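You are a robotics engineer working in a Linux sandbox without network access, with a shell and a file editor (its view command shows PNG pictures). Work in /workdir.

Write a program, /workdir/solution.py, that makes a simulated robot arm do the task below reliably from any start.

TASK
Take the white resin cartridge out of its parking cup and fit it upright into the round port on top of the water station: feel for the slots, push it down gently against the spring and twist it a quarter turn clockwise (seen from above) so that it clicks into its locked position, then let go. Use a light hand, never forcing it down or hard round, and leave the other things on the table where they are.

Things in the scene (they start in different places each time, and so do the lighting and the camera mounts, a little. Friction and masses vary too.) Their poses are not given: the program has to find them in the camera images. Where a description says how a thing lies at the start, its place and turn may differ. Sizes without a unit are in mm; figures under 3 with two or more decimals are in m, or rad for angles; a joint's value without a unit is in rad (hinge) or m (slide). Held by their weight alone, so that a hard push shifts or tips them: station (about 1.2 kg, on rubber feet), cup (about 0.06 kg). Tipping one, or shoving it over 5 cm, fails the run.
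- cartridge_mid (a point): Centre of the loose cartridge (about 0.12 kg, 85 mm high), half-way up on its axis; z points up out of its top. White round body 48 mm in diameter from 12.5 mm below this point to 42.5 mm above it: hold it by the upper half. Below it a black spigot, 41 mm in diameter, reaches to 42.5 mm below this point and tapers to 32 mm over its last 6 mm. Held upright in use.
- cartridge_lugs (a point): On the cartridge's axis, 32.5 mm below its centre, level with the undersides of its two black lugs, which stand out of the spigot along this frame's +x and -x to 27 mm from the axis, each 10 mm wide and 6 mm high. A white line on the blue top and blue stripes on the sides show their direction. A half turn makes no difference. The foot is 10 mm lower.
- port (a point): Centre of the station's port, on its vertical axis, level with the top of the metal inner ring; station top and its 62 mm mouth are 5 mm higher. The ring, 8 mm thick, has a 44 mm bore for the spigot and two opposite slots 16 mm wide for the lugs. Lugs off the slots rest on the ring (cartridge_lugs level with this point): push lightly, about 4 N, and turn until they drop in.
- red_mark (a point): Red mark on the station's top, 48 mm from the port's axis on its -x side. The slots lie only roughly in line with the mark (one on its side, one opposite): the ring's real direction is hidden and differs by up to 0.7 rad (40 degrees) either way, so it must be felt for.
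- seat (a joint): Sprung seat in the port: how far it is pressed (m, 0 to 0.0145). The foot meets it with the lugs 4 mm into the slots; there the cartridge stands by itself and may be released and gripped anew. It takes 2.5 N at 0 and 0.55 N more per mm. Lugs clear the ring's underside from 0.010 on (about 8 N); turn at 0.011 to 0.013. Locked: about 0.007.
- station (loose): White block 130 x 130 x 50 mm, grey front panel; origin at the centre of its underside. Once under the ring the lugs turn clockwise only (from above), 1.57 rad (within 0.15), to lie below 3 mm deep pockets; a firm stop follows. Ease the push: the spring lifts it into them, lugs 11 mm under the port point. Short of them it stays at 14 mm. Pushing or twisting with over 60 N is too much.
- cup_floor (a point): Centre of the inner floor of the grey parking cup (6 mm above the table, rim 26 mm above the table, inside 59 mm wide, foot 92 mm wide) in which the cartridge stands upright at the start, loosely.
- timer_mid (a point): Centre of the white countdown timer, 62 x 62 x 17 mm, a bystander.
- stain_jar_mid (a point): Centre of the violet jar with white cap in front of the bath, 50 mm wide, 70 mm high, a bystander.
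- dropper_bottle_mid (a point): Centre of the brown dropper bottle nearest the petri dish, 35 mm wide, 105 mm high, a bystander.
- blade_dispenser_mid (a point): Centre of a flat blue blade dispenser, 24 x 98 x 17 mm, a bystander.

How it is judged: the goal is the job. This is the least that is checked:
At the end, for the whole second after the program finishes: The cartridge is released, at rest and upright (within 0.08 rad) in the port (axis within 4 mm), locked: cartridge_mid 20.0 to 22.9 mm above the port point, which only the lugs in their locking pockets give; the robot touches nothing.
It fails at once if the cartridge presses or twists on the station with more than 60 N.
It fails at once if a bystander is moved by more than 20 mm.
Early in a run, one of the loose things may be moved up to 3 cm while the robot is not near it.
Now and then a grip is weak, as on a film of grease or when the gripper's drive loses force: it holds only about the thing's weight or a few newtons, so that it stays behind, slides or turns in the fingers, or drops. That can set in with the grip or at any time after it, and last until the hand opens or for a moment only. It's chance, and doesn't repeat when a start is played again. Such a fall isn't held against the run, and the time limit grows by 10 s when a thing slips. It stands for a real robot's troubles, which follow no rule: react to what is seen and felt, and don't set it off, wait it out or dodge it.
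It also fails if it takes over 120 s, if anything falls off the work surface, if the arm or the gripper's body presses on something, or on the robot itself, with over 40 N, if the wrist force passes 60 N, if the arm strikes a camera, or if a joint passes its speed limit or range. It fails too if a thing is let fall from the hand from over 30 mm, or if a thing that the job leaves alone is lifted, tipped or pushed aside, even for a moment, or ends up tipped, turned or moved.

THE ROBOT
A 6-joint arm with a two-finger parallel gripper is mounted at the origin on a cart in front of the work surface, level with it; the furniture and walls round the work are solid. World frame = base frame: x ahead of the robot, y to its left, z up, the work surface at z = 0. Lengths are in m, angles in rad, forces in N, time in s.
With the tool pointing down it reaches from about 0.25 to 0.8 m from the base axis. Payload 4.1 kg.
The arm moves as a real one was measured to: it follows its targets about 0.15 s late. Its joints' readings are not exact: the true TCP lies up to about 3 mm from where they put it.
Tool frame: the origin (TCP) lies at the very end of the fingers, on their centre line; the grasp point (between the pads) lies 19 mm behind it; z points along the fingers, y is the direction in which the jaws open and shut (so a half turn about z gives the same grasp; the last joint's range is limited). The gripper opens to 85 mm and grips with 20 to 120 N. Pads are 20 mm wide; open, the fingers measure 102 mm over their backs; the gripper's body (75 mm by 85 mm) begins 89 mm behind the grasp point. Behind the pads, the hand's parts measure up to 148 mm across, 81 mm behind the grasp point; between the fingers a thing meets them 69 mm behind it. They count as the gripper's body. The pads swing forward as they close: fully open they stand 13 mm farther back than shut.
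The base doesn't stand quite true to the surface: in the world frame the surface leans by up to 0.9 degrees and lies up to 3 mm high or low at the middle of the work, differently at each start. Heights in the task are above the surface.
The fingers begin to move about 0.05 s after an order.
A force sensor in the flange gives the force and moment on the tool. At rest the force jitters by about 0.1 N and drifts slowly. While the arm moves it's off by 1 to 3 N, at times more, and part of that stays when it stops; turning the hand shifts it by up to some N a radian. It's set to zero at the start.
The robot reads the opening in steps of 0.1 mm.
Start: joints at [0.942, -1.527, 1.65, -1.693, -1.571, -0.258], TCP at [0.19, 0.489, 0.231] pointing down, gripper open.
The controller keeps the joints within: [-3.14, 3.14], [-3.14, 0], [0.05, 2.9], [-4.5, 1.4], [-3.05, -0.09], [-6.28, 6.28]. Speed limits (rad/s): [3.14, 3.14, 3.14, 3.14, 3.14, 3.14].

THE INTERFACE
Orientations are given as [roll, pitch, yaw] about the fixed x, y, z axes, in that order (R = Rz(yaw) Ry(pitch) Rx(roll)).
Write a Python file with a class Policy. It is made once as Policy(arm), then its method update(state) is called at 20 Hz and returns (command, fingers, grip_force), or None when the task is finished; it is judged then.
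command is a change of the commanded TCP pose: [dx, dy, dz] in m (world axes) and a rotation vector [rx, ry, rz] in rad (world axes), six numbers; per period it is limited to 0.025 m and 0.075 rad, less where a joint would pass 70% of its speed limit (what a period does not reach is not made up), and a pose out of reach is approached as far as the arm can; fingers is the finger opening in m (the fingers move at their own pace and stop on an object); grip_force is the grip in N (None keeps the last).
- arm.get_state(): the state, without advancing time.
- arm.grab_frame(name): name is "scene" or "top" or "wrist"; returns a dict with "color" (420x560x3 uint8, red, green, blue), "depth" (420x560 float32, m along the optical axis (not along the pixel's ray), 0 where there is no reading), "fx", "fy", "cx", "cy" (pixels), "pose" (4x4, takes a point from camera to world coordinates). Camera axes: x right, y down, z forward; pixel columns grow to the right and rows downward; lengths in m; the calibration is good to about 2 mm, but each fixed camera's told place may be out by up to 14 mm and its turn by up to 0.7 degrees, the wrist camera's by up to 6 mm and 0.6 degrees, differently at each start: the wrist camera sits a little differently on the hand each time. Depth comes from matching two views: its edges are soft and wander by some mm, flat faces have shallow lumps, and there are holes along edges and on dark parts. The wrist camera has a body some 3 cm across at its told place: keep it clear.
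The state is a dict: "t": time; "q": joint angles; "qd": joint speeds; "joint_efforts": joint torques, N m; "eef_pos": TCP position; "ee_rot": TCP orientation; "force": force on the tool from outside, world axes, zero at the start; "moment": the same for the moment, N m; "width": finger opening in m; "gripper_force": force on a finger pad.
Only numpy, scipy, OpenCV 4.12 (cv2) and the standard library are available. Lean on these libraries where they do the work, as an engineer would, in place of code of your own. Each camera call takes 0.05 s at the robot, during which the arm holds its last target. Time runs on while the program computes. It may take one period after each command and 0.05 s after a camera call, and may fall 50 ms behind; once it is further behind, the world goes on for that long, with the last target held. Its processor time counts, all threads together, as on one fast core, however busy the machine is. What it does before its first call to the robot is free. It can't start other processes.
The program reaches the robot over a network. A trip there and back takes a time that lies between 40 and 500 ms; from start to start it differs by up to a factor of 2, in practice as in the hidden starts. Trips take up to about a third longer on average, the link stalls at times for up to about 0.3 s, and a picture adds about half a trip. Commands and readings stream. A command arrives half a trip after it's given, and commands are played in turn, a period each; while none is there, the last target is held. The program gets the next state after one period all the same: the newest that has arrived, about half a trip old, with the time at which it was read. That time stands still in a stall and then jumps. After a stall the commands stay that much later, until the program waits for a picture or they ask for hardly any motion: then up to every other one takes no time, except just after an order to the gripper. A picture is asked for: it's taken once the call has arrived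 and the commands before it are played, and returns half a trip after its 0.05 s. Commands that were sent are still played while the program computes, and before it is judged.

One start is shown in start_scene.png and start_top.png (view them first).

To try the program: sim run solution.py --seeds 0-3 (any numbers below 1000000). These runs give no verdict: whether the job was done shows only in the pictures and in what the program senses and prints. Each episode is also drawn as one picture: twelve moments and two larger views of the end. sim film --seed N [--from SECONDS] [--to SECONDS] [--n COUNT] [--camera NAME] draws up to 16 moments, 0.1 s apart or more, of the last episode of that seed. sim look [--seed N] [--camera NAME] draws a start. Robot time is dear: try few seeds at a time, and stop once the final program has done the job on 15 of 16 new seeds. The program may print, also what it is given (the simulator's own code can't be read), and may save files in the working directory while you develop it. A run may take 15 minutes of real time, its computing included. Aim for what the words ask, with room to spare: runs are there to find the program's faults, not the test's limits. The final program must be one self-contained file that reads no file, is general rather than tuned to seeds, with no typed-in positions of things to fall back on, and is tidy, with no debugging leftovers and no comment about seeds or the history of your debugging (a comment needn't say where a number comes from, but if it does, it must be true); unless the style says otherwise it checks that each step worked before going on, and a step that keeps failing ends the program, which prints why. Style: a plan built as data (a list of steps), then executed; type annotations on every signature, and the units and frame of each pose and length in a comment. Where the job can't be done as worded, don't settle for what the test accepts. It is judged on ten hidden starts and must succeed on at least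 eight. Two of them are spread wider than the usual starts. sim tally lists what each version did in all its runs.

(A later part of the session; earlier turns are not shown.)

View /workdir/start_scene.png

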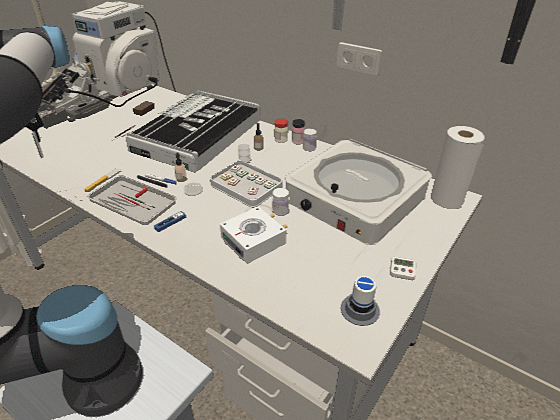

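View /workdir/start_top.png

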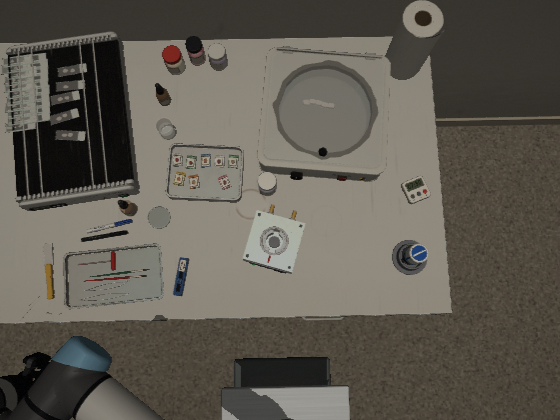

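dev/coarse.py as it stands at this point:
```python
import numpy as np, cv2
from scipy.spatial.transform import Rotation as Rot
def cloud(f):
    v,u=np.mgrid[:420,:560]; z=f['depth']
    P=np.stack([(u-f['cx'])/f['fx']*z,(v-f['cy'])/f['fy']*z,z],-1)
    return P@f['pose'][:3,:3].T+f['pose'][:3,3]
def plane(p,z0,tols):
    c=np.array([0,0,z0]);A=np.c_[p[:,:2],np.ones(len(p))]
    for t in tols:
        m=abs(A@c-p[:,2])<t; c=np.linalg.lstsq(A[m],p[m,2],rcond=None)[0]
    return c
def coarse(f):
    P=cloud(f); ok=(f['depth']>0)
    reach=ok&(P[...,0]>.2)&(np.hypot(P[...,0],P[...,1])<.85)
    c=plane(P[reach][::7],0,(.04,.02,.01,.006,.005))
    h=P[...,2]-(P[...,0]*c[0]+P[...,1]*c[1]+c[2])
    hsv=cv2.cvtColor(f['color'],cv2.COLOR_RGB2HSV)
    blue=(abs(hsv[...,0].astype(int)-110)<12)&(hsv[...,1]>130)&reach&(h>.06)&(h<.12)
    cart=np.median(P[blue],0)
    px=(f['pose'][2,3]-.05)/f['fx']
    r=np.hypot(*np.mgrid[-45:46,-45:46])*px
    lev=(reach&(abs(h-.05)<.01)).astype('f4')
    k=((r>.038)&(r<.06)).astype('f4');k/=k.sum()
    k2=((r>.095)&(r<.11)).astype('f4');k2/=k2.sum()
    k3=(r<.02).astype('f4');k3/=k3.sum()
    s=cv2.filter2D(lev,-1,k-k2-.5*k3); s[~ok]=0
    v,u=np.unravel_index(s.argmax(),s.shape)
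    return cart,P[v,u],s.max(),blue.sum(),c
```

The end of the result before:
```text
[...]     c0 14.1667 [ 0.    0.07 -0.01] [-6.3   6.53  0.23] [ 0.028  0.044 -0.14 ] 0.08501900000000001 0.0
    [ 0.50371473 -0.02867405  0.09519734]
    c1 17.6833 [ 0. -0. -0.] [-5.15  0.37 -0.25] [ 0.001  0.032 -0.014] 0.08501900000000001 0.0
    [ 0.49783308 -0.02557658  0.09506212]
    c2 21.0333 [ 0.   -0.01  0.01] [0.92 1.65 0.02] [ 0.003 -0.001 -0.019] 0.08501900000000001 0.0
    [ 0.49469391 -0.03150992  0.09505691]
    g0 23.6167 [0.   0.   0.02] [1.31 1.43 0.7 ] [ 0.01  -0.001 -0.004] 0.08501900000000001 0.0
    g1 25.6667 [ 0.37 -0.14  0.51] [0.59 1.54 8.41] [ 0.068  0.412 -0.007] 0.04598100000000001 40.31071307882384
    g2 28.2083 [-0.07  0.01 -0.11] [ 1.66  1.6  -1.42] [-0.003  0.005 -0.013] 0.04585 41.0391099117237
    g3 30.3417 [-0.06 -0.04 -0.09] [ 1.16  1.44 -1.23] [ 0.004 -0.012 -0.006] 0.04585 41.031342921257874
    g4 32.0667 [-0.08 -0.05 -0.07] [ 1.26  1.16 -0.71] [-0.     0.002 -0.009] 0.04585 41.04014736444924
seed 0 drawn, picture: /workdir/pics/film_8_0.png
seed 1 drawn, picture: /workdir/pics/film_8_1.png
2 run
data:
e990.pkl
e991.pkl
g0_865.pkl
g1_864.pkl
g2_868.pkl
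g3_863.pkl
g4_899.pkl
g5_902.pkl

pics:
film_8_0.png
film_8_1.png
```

```bash
cd /workdir; cat > dev/v2.py <<'E'
import pickle,glob,cv2,numpy as np,sys
sys.path.insert(0,'dev')
from coarse import *
for k,f in enumerate(sorted(glob.glob('data/e*.pkl'))):
    fr,log=pickle.load(open(f,'rb'))
    ns=['s0','s1','s2','c0','g0','g1','g2','g3','g4']
    im=np.vstack([np.hstack([fr[n]['color'] for n in ns[i:i+3]]) for i in (0,3,6)])
    cv2.imwrite(f'dev/e{k}.png',im[...,::-1])
    ims=[]
    for n in ns:
        P=cloud(fr[n]); h=np.clip((P[...,2]+.02)/.22*255,0,255).astype('u1'); c=cv2.applyColorMap(h,cv2.COLORMAP_TURBO); c[fr[n]['depth']==0]=0; ims.append(c)
    cv2.imwrite(f'dev/d{k}.png',np.vstack([np.hstack(ims[i:i+3]) for i in (0,3,6)]))
E
python3 dev/v2.py
```

View /workdir/dev/e0.png

View /workdir/dev/d0.png

View /workdir/dev/e1.png

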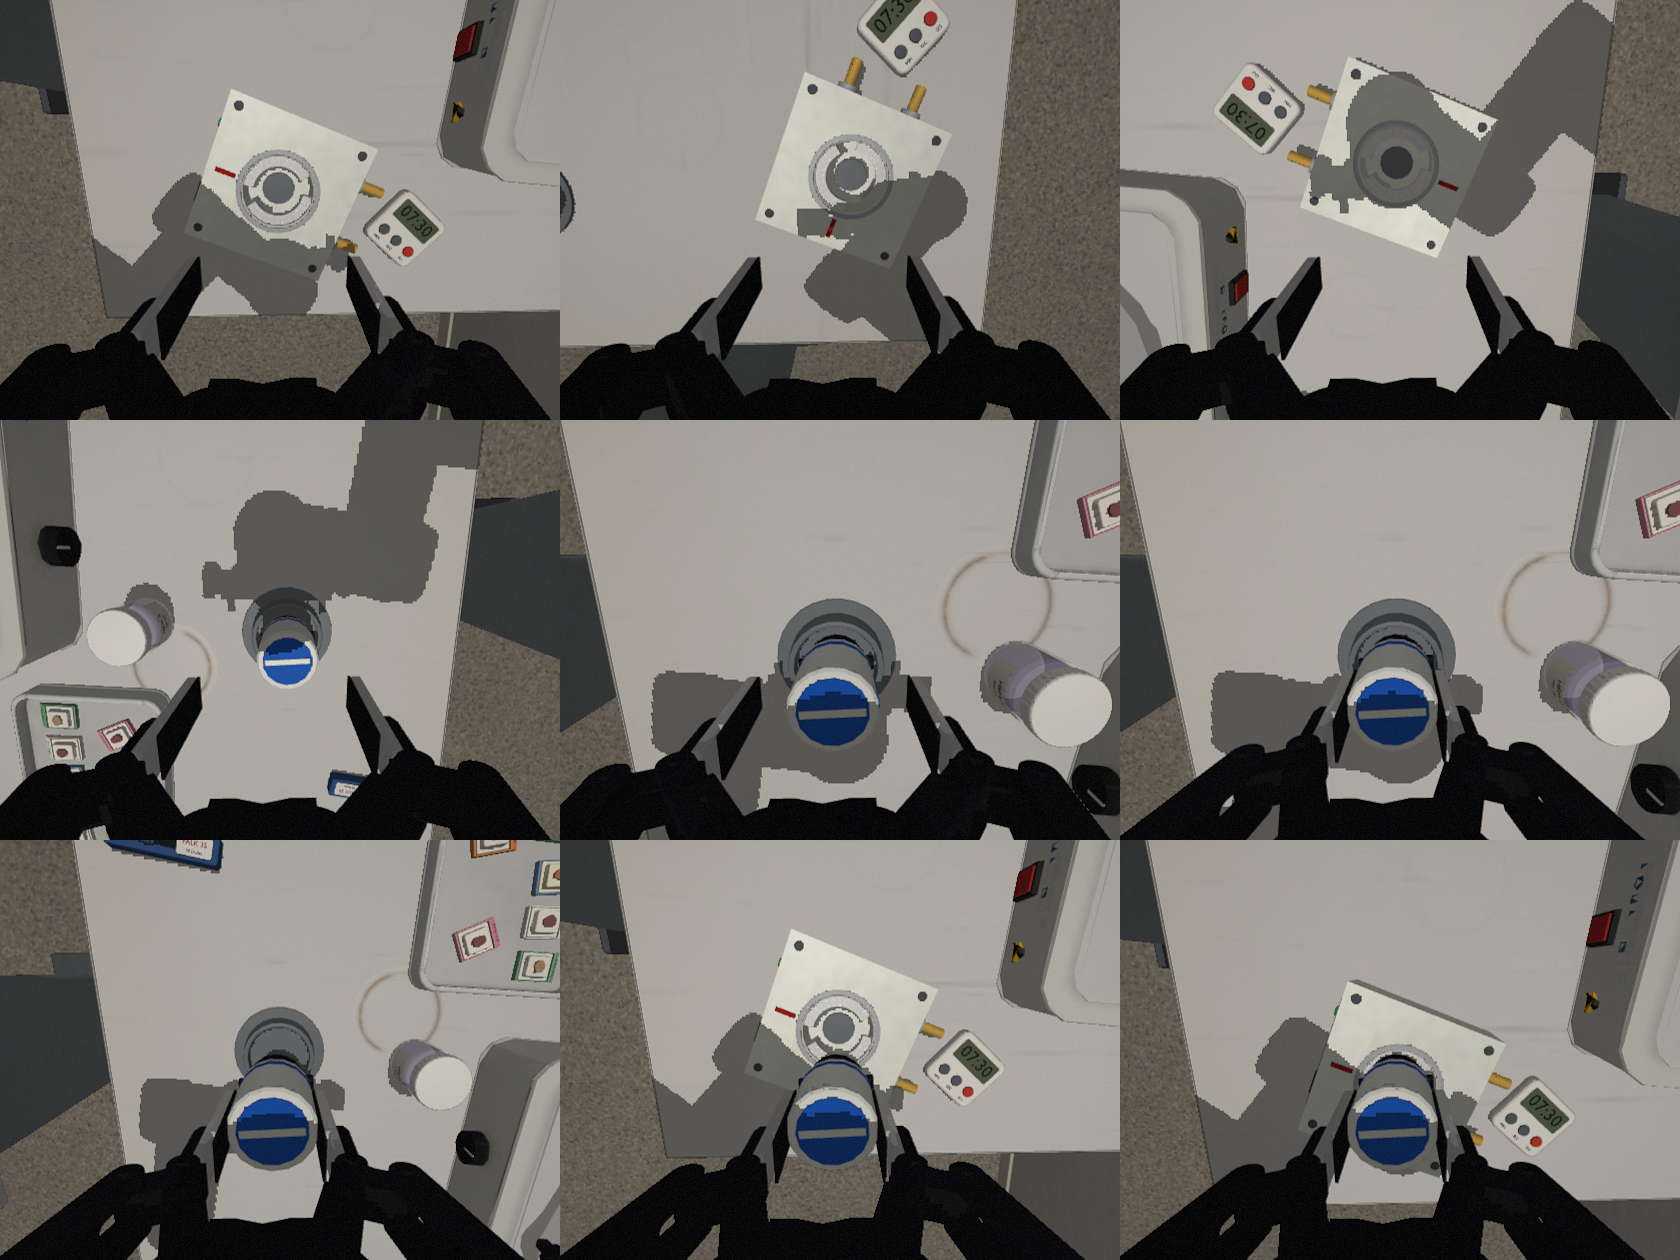

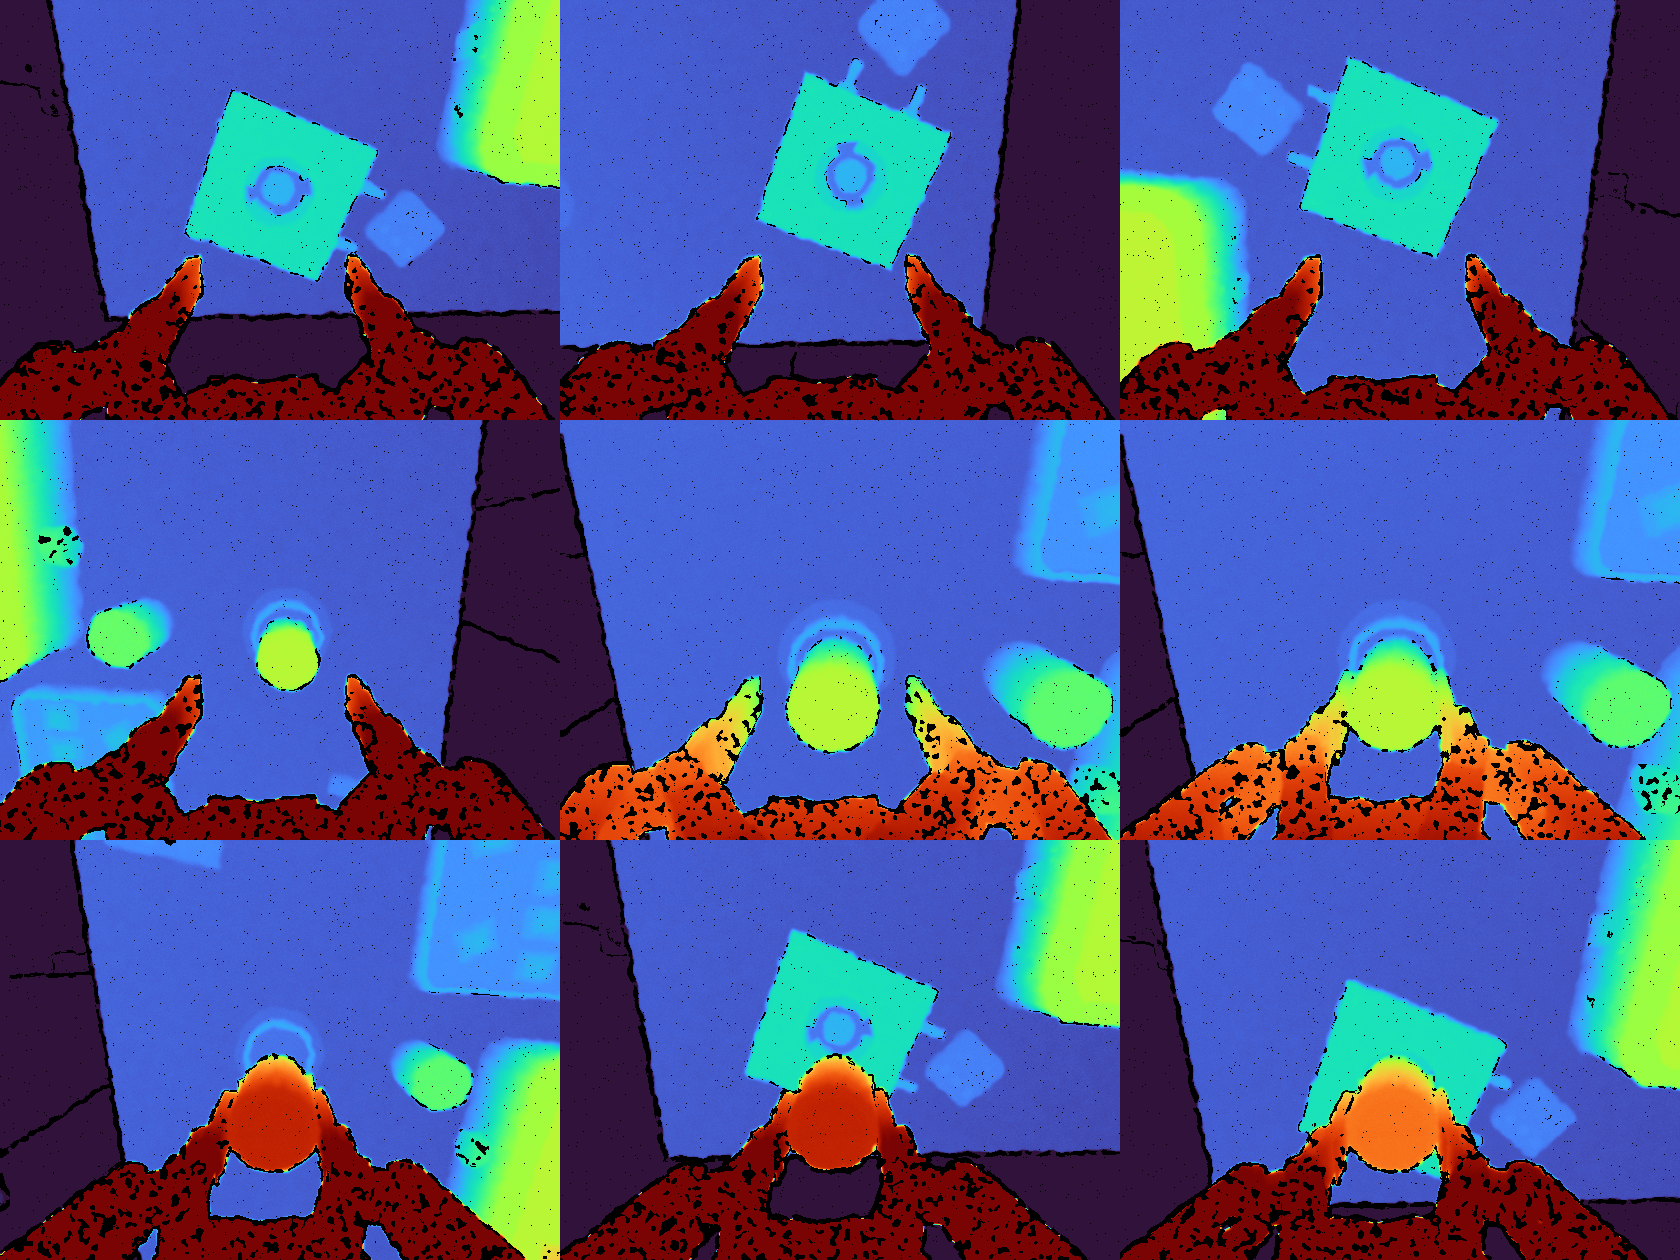

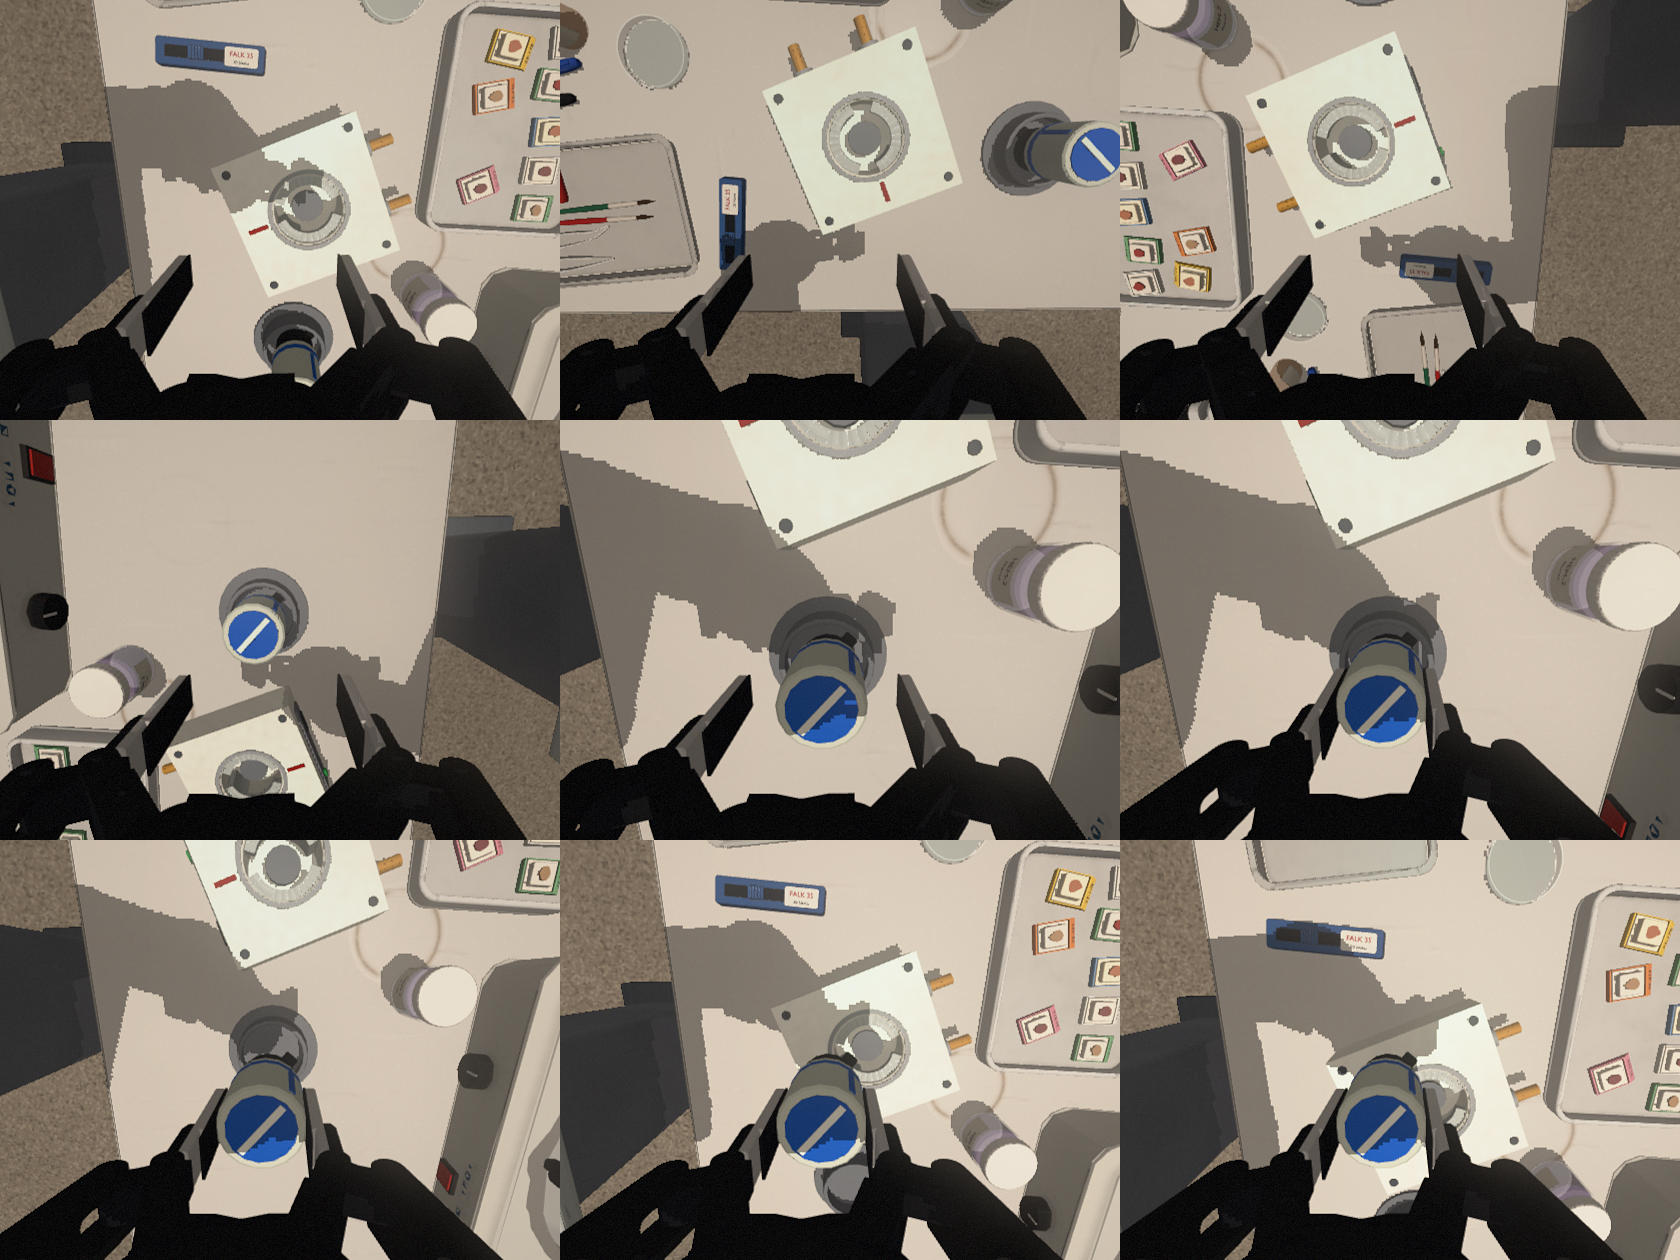

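```bash
cd /workdir; python3 -c "import matplotlib; print(matplotlib.__version__)"; cat > dev/t2.py <<'E'
import sys;sys.path.insert(0,'dev')
from coarse import *
import pickle,glob
for k,f in enumerate(sorted(glob.glob('data/e*.pkl'))):
    fr,log=pickle.load(open(f,'rb'))
    for n in fr:
        P=cloud(fr[n]); ok=fr[n]['depth']>0
        c=plane(P[ok][::5],0,(.02,.01,.004,.002,.001)); h=P[...,2]-(P[...,0]*c[0]+P[...,1]*c[1]+c[2])
        m=ok&(abs(h-.05)<.003)
        print(n,np.round(c*1e3,1),'sd',np.round(h[ok&(abs(h)<.003)].std()*1e3,2),'top',np.round(np.median(h[m])*1e3,2),np.round(h[m].std()*1e3,2))
    if k==0:
        P=cloud(fr['s0']);c=plane(P[fr['s0']['depth']>0][::5],0,(.02,.01,.004,.002,.001)); h=P[...,2]-(P[...,0]*c[0]+P[...,1]*c[1]+c[2])
        a=cv2.applyColorMap(np.clip(h*1e3*50+128,0,255).astype('u1'),cv2.COLORMAP_TURBO)
        b=cv2.resize(fr['s0']['color'][80:290,150:430,::-1],None,fx=4,fy=4,interpolation=cv2.INTER_NEAREST)
        cv2.imwrite('dev/z.png',np.hstack([cv2.resize(a,None,fx=2,fy=2),b]))
    for st,p,y in log[::6]:
        if k==0: print(round(st['t'],2),np.round((st['eef_pos']-p)*1e3,2),round(y,2),np.round(st['force'],2),np.round(st['moment'][2],3),round(st['width'],4),round(st['gripper_force'],1))
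E
python3 dev/t2.py
```

View /workdir/dev/z.png

```text
s0 [-10.9   3.4   8. ] sd 0.81 top 50.57 0.96
s1 [-3.4 13.5  6.8] sd 0.81 top 50.6 0.89
s2 [ 7.2  5.6 -0.6] sd 0.81 top 50.57 0.96
c0 [ 9.   5.8 -0.8] sd 0.81 top 50.07 1.73
c1 [-1.3 13.3  4.1] sd 0.82 top 49.77 1.63
c2 [-8.8  3.3  8.4] sd 0.81 top 50.04 1.73
g0 [-8.8  2.9  8.7] sd 0.74 top 50.47 1.79
g1 [-9.   3.2  8.7] sd 0.74 top 50.34 1.77
g2 [-8.7  3.1  8.3] sd 0.82 top 50.14 1.7
g3 [-10.8   3.6   8. ] sd 0.81 top 50.6 0.98
g4 [-10.7   3.3   8.2] sd 0.78 top 50.59 1.01
0.0 [0. 0. 0.] 1.2 [0. 0. 0.] 0.0 0.0854 0.0
0.56 [-3.63  8.45  0.37] 1.2 [-0.37  0.09  0.05] -0.002 0.085 0.0
0.83 [-12.11  27.88   1.08] 1.2 [-0.79  0.52  0.42] 0.004 0.085 0.0
1.15 [-19.97  46.3    1.9 ] 1.2 [-0.01  0.69 -0.21] 0.006 0.085 0.0
1.43 [-28.18  65.54   2.77] 1.2 [-0.18  0.01 -0.19] 0.006 0.085 0.0
1.76 [-32.26  75.4    3.23] 1.2 [-0.19  0.33 -0.87] 0.002 0.085 0.0
2.06 [-38.92  91.09   3.86] 1.2 [-0.27  0.71 -0.04] -0.0 0.085 0.0
2.36 [-41.86  98.37   4.13] 1.2 [-0.86  1.03 -0.5 ] -0.001 0.085 0.0
2.65 [-43.82 103.35   4.34] 1.2 [ 0.07  0.5  -0.08] -0.001 0.085 0.0
2.95 [-43.08 101.65   4.22] 1.2 [0.18 0.62 0.45] -0.003 0.085 0.0
3.23 [-43.21 101.74   4.29] 1.2 [-0.26 -0.67  0.39] 0.001 0.085 0.0
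3.56 [-35.24  82.77   3.56] 1.2 [ 0.46 -1.08 -0.53] -0.008 0.085 0.0
3.85 [-30.63  71.67   3.14] 1.2 [0.33 0.13 0.24] -0.002 0.085 0.0
4.16 [-22.46  52.37   2.27] 1.2 [-0.06 -1.19 -0.36] -0.01 0.085 0.0
4.45 [-14.37  33.4    1.43] 1.2 [ 0.23  0.64 -0.61] -0.001 0.085 0.0
4.76 [-4.89 11.29  0.44] 1.2 [-0.17 -0.13 -0.35] -0.003 0.085 0.0
5.06 [-0.32  0.72 -0.02] 1.2 [-0.15  0.24 -0.33] -0.006 0.085 0.0
5.36 [-0.01  0.02 -0.02] 1.2 [-0.45  0.43  0.32] -0.012 0.085 0.0
5.62 [ 0.    8.25 12.37] 1.28 [-0.44  0.58  0.13] -0.001 0.085 0.0
5.96 [ 0.25 34.38 51.85] 1.56 [0.07 1.16 1.56] -0.006 0.085 0.0
6.26 [ 0.01  6.79 10.  ] 1.57 [-3.05 -0.82 -0.49] 0.004 0.085 0.0
6.57 [-0.02  0.14  0.15] 1.57 [-2.84  0.04  0.05] 0.006 0.085 0.0
7.2 [ 0.05 -0.05  0.01] 1.57 [-2.7   0.71  0.16] 0.003 0.085 0.0
7.49 [ 2.61 -2.61  0.  ] 1.46 [-2.58  0.6   0.46] 0.009 0.085 0.0
7.78 [ 6.71 -6.68 -0.01] 1.23 [-1.5   0.64 -0.37] -0.0 0.085 0.0
8.06 [ 1.049e+01 -1.050e+01 -1.000e-02] 0.9 [-0.32  0.15 -0.47] 0.0 0.085 0.0
8.38 [ 1.109e+01 -1.109e+01  1.000e-02] 0.55 [ 1.03 -0.66  0.52] -0.009 0.085 0.0
8.7 [ 9.49 -9.5   0.02] 0.25 [ 3.59 -2.48  0.29] -0.033 0.085 0.0
8.99 [ 6.7  -6.69  0.03] 0.05 [ 4.64 -4.09  0.78] -0.043 0.085 0.0
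9.28 [ 2.51 -2.49  0.02] 0.0 [ 5.64 -5.05  0.07] -0.061 0.085 0.0
9.57 [ 0.19 -0.19  0.01] 0.0 [ 5.67 -5.67  0.05] -0.062 0.085 0.0
9.87 [0.   0.01 0.  ] 0.0 [ 5.5  -6.   -0.26] -0.071 0.085 0.0
10.56 [-0.49 -0.49  0.01] -0.02 [ 5.35 -5.87  0.24] -0.064 0.085 0.0
10.85 [-4.02 -4.   -0.  ] -0.17 [ 5.24 -5.92 -0.1 ] -0.065 0.085 0.0
11.14 [-8.1 -8.1  0. ] -0.44 [ 4.32 -6.66  0.26] -0.072 0.085 0.0
11.45 [-1.039e+01 -1.040e+01 -1.000e-02] -0.78 [ 4.94 -8.59 -0.92] -0.086 0.085 0.0
11.75 [-1.074e+01 -1.076e+01  1.000e-02] -1.13 [  4.43 -11.2    0.09] -0.102 0.085 0.0
12.05 [-9.15 -9.18 -0.  ] -1.4 [  2.69 -11.66  -0.81] -0.122 0.085 0.0
12.36 [-5.52 -5.51 -0.  ] -1.55 [  1.64 -12.54  -0.58] -0.13 0.085 0.0
12.67 [-1.21 -1.21  0.  ] -1.57 [ -0.5  -13.7   -0.33] -0.133 0.085 0.0
12.96 [-0.04 -0.03 -0.01] -1.57 [ -0.07 -13.7    0.17] -0.122 0.085 0.0
13.26 [0.   0.   0.01] -1.57 [-1.000e-02 -1.373e+01  1.000e-02] -0.123 0.085 0.0
13.94 [ 8.500e-01 -1.834e+01 -1.000e-02] -1.57 [ -0.38 -13.7    0.07] -0.132 0.085 0.0
14.24 [ 3.160e+00 -6.679e+01 -6.000e-02] -1.57 [ -0.12 -14.44  -0.15] -0.119 0.085 0.0
14.54 [ 5.0600e+00 -1.0192e+02 -1.0000e-02] -1.57 [ -0.09 -14.38  -0.34] -0.129 0.085 0.0
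14.81 [ 5.4700e+00 -1.0447e+02  4.0000e-02] -1.57 [  0.32 -12.83   1.03] -0.125 0.085 0.0
15.12 [  3.2  -57.28   0.09] -1.57 [ -0.13 -12.78   0.1 ] -0.132 0.085 0.0
15.44 [ 0.42 -6.82  0.03] -1.57 [ -0.03 -12.96   0.14] -0.125 0.085 0.0
15.73 [ 0.   -0.16 -0.  ] -1.57 [  0.47 -13.39  -0.1 ] -0.125 0.085 0.0
16.34 [0.   0.01 0.01] -1.57 [  0.35 -13.53  -0.38] -0.118 0.085 0.0
16.67 [-0.    0.02 -0.  ] -1.46 [  0.28 -13.39  -0.13] -0.127 0.085 0.0
16.98 [-0.    0.01  0.  ] -1.23 [  0.04 -13.69  -0.04] -0.13 0.085 0.0
17.27 [-0.    0.01 -0.  ] -0.9 [  1.66 -13.32  -0.02] -0.13 0.085 0.0
17.57 [ 0.01 -0.    0.01] -0.55 [  3.07 -10.57  -1.43] -0.122 0.085 0.0
17.86 [0. 0. 0.] -0.25 [ 4.97 -9.64 -0.57] -0.105 0.085 0.0
18.15 [0.01 0.   0.  ] -0.05 [ 4.94 -8.29 -0.38] -0.09 0.085 0.0
18.38 [-0.01  0.01 -0.01] 0.0 [ 5.65 -6.43  0.77] -0.072 0.085 0.0
18.77 [-0.    0.02  0.  ] 0.0 [ 5.17 -5.72 -0.14] -0.064 0.085 0.0
19.02 [0.   0.01 0.  ] 0.0 [ 5.5  -6.07 -0.19] -0.071 0.085 0.0
19.73 [-0.    0.01 -0.  ] 0.02 [ 5.53 -5.83 -0.12] -0.069 0.085 0.0
20.01 [-0.01  0.   -0.  ] 0.17 [ 5.25 -5.45 -0.3 ] -0.069 0.085 0.0
20.33 [ 0.  0. -0.] 0.44 [ 5.28 -4.83 -0.03] -0.064 0.085 0.0
20.62 [-0.01  0.01  0.  ] 0.78 [ 4.64 -3.44 -0.66] -0.046 0.085 0.0
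20.9 [0.01 0.   0.  ] 1.13 [ 2.96 -1.83 -0.79] -0.02 0.085 0.0
21.23 [0. 0. 0.] 1.4 [ 1.72 -0.85 -0.08] -0.001 0.085 0.0
21.52 [-0.01 -0.    0.  ] 1.55 [-1.61  0.39 -0.13] 0.008 0.085 0.0
21.82 [0.   0.01 0.  ] 1.57 [-1.65 -0.21  0.  ] 0.003 0.085 0.0
22.12 [0.   0.01 0.  ] 1.57 [-2.46 -0.33  0.06] 0.015 0.085 0.0
22.4 [0.   0.01 0.01] 1.57 [-2.73 -0.12  0.01] 0.01 0.085 0.0
23.04 [ 0.93 -0.14  9.35] 1.57 [-2.37  0.04  0.04] 0.017 0.085 0.0
23.36 [ 3.36 -0.56 32.93] 1.57 [-2.42  0.28  0.72] 0.008 0.085 0.0
23.69 [ 3.83 -0.63 37.46] 1.57 [-3.91 -0.28  1.06] 0.006 0.085 0.0
23.99 [ 2.19 -0.36 21.3 ] 1.57 [-2.65 -0.    0.22] 0.01 0.085 0.0
24.06 [ 1.56 -0.26 15.34] 1.57 [-2.87  0.28 -0.59] 0.006 0.085 0.0
24.59 [-0.01  0.01  0.04] 1.57 [-2.5   0.18  1.01] 0.013 0.085 0.0
25.24 [-0.  0.  0.] 1.57 [-2.78  0.15  0.86] 0.005 0.085 0.0
25.54 [0.01 0.01 0.01] 1.57 [-2.7   0.2   0.59] -0.004 0.0629 0.0
25.78 [ 0.38 -0.07  0.46] 1.57 [-2.86  0.37  7.14] 0.009 0.046 40.9
26.14 [ 0.37 -0.06  0.45] 1.57 [-3.09  0.14  6.99] 0.002 0.046 40.9
26.44 [ 0.37 -0.07  0.45] 1.57 [-2.97  0.21  7.09] 0.013 0.046 40.9
27.28 [ 0.39 -0.08 -1.07] 1.57 [-3.29  0.16  7.07] 0.012 0.046 40.9
27.61 [ 1.000e-02 -0.000e+00 -2.178e+01] 1.57 [-2.85  0.19 -1.19] 0.002 0.046 41.1
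27.9 [-1.300e-01  3.000e-02 -4.056e+01] 1.57 [-2.21 -0.35 -2.05] 0.006 0.046 41.1
28.23 [  0.04  -0.   -31.16] 1.57 [-2.97  0.3  -1.48] 0.004 0.046 41.1
28.42 [  0.08   0.   -15.55] 1.57 [-3.52  0.17 -0.76] 0.006 0.046 41.1
28.79 [-0.03  0.01 -0.42] 1.57 [-2.48  0.53 -1.44] 0.001 0.046 41.1
29.12 [-0.08  0.02 -0.1 ] 1.57 [-2.42  0.4  -1.7 ] -0.001 0.046 41.1
29.74 [-0.96 14.98 -0.1 ] 1.57 [-2.36  0.58 -1.54] -0.003 0.046 41.1
30.07 [-3.51 58.36 -0.08] 1.57 [-2.5   0.95 -1.19] -0.001 0.046 41.1
30.36 [-5.470e+00  9.465e+01 -8.000e-02] 1.57 [-2.44 -1.34 -2.03] 0.013 0.046 41.1
30.62 [-8.8800e+00  1.5158e+02 -5.0000e-02] 1.57 [-3.42  1.17 -1.43] 0.002 0.046 41.1
30.94 [-7.7000e+00  1.3871e+02 -2.0000e-02] 1.57 [-2.99 -0.36  0.45] -0.004 0.046 41.1
31.27 [-4.860e+00  8.918e+01 -2.000e-02] 1.57 [-2.37  1.25 -2.41] -0.003 0.046 41.1
31.55 [-1.83 33.52 -0.09] 1.57 [-2.5  -0.02 -0.75] 0.006 0.046 41.1
31.82 [-0.31  4.23 -0.13] 1.57 [-2.    0.17 -0.9 ] 0.006 0.046 41.1
32.17 [-0.06  0.11 -0.14] 1.57 [-2.44  0.79 -1.04] 0.004 0.046 41.1
32.84 [ -0.04 -23.39  17.47] 1.57 [-2.32  0.7  -1.19] -0.002 0.046 41.1
33.15 [  0.09 -23.71  17.6 ] 1.57 [-1.38 -0.08 -1.05] 0.015 0.046 41.0
33.43 [-0.03 -1.24  0.93] 1.57 [-2.37 -0.07 -0.6 ] 0.007 0.046 41.1
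33.73 [-0.06  0.04 -0.09] 1.57 [-2.75  0.06 -0.81] 0.004 0.046 41.1
s0 [-7.9 -7.1  8.3] sd 1.09 top 49.54 0.93
s1 [-13.6  -0.3   9.7] sd 0.96 top 50.16 0.87
s2 [-7.9 -1.5  7.3] sd 0.9 top 50.25 0.89
c0 [-9.7 -2.7  7.9] sd 0.82 top 50.2 1.12
c1 [-14.4  -2.   10. ] sd 0.81 top 50.26 0.9
c2 [-15.3  -6.7  10.3] sd 0.81 top 50.27 0.99
g0 [-15.4  -6.8  10.2] sd 0.74 top 50.31 0.96
g1 [-15.6  -6.7  10.3] sd 0.74 top 50.3 0.96
g2 [-15.4  -6.8  10.4] sd 0.82 top 50.25 1.0
g3 [-8.2 -7.1  8.4] sd 1.08 top 49.52 0.95
g4 [-13.4  -5.5  10.4] sd 0.92 top 50.21 0.95
Traceback (most recent call last):
  File "<string>", line 1, in <module>
    import matplotlib; print(matplotlib.__version__)
    ^^^^^^^^^^^^^^^^^
ModuleNotFoundError: No module named 'matplotlib'
```

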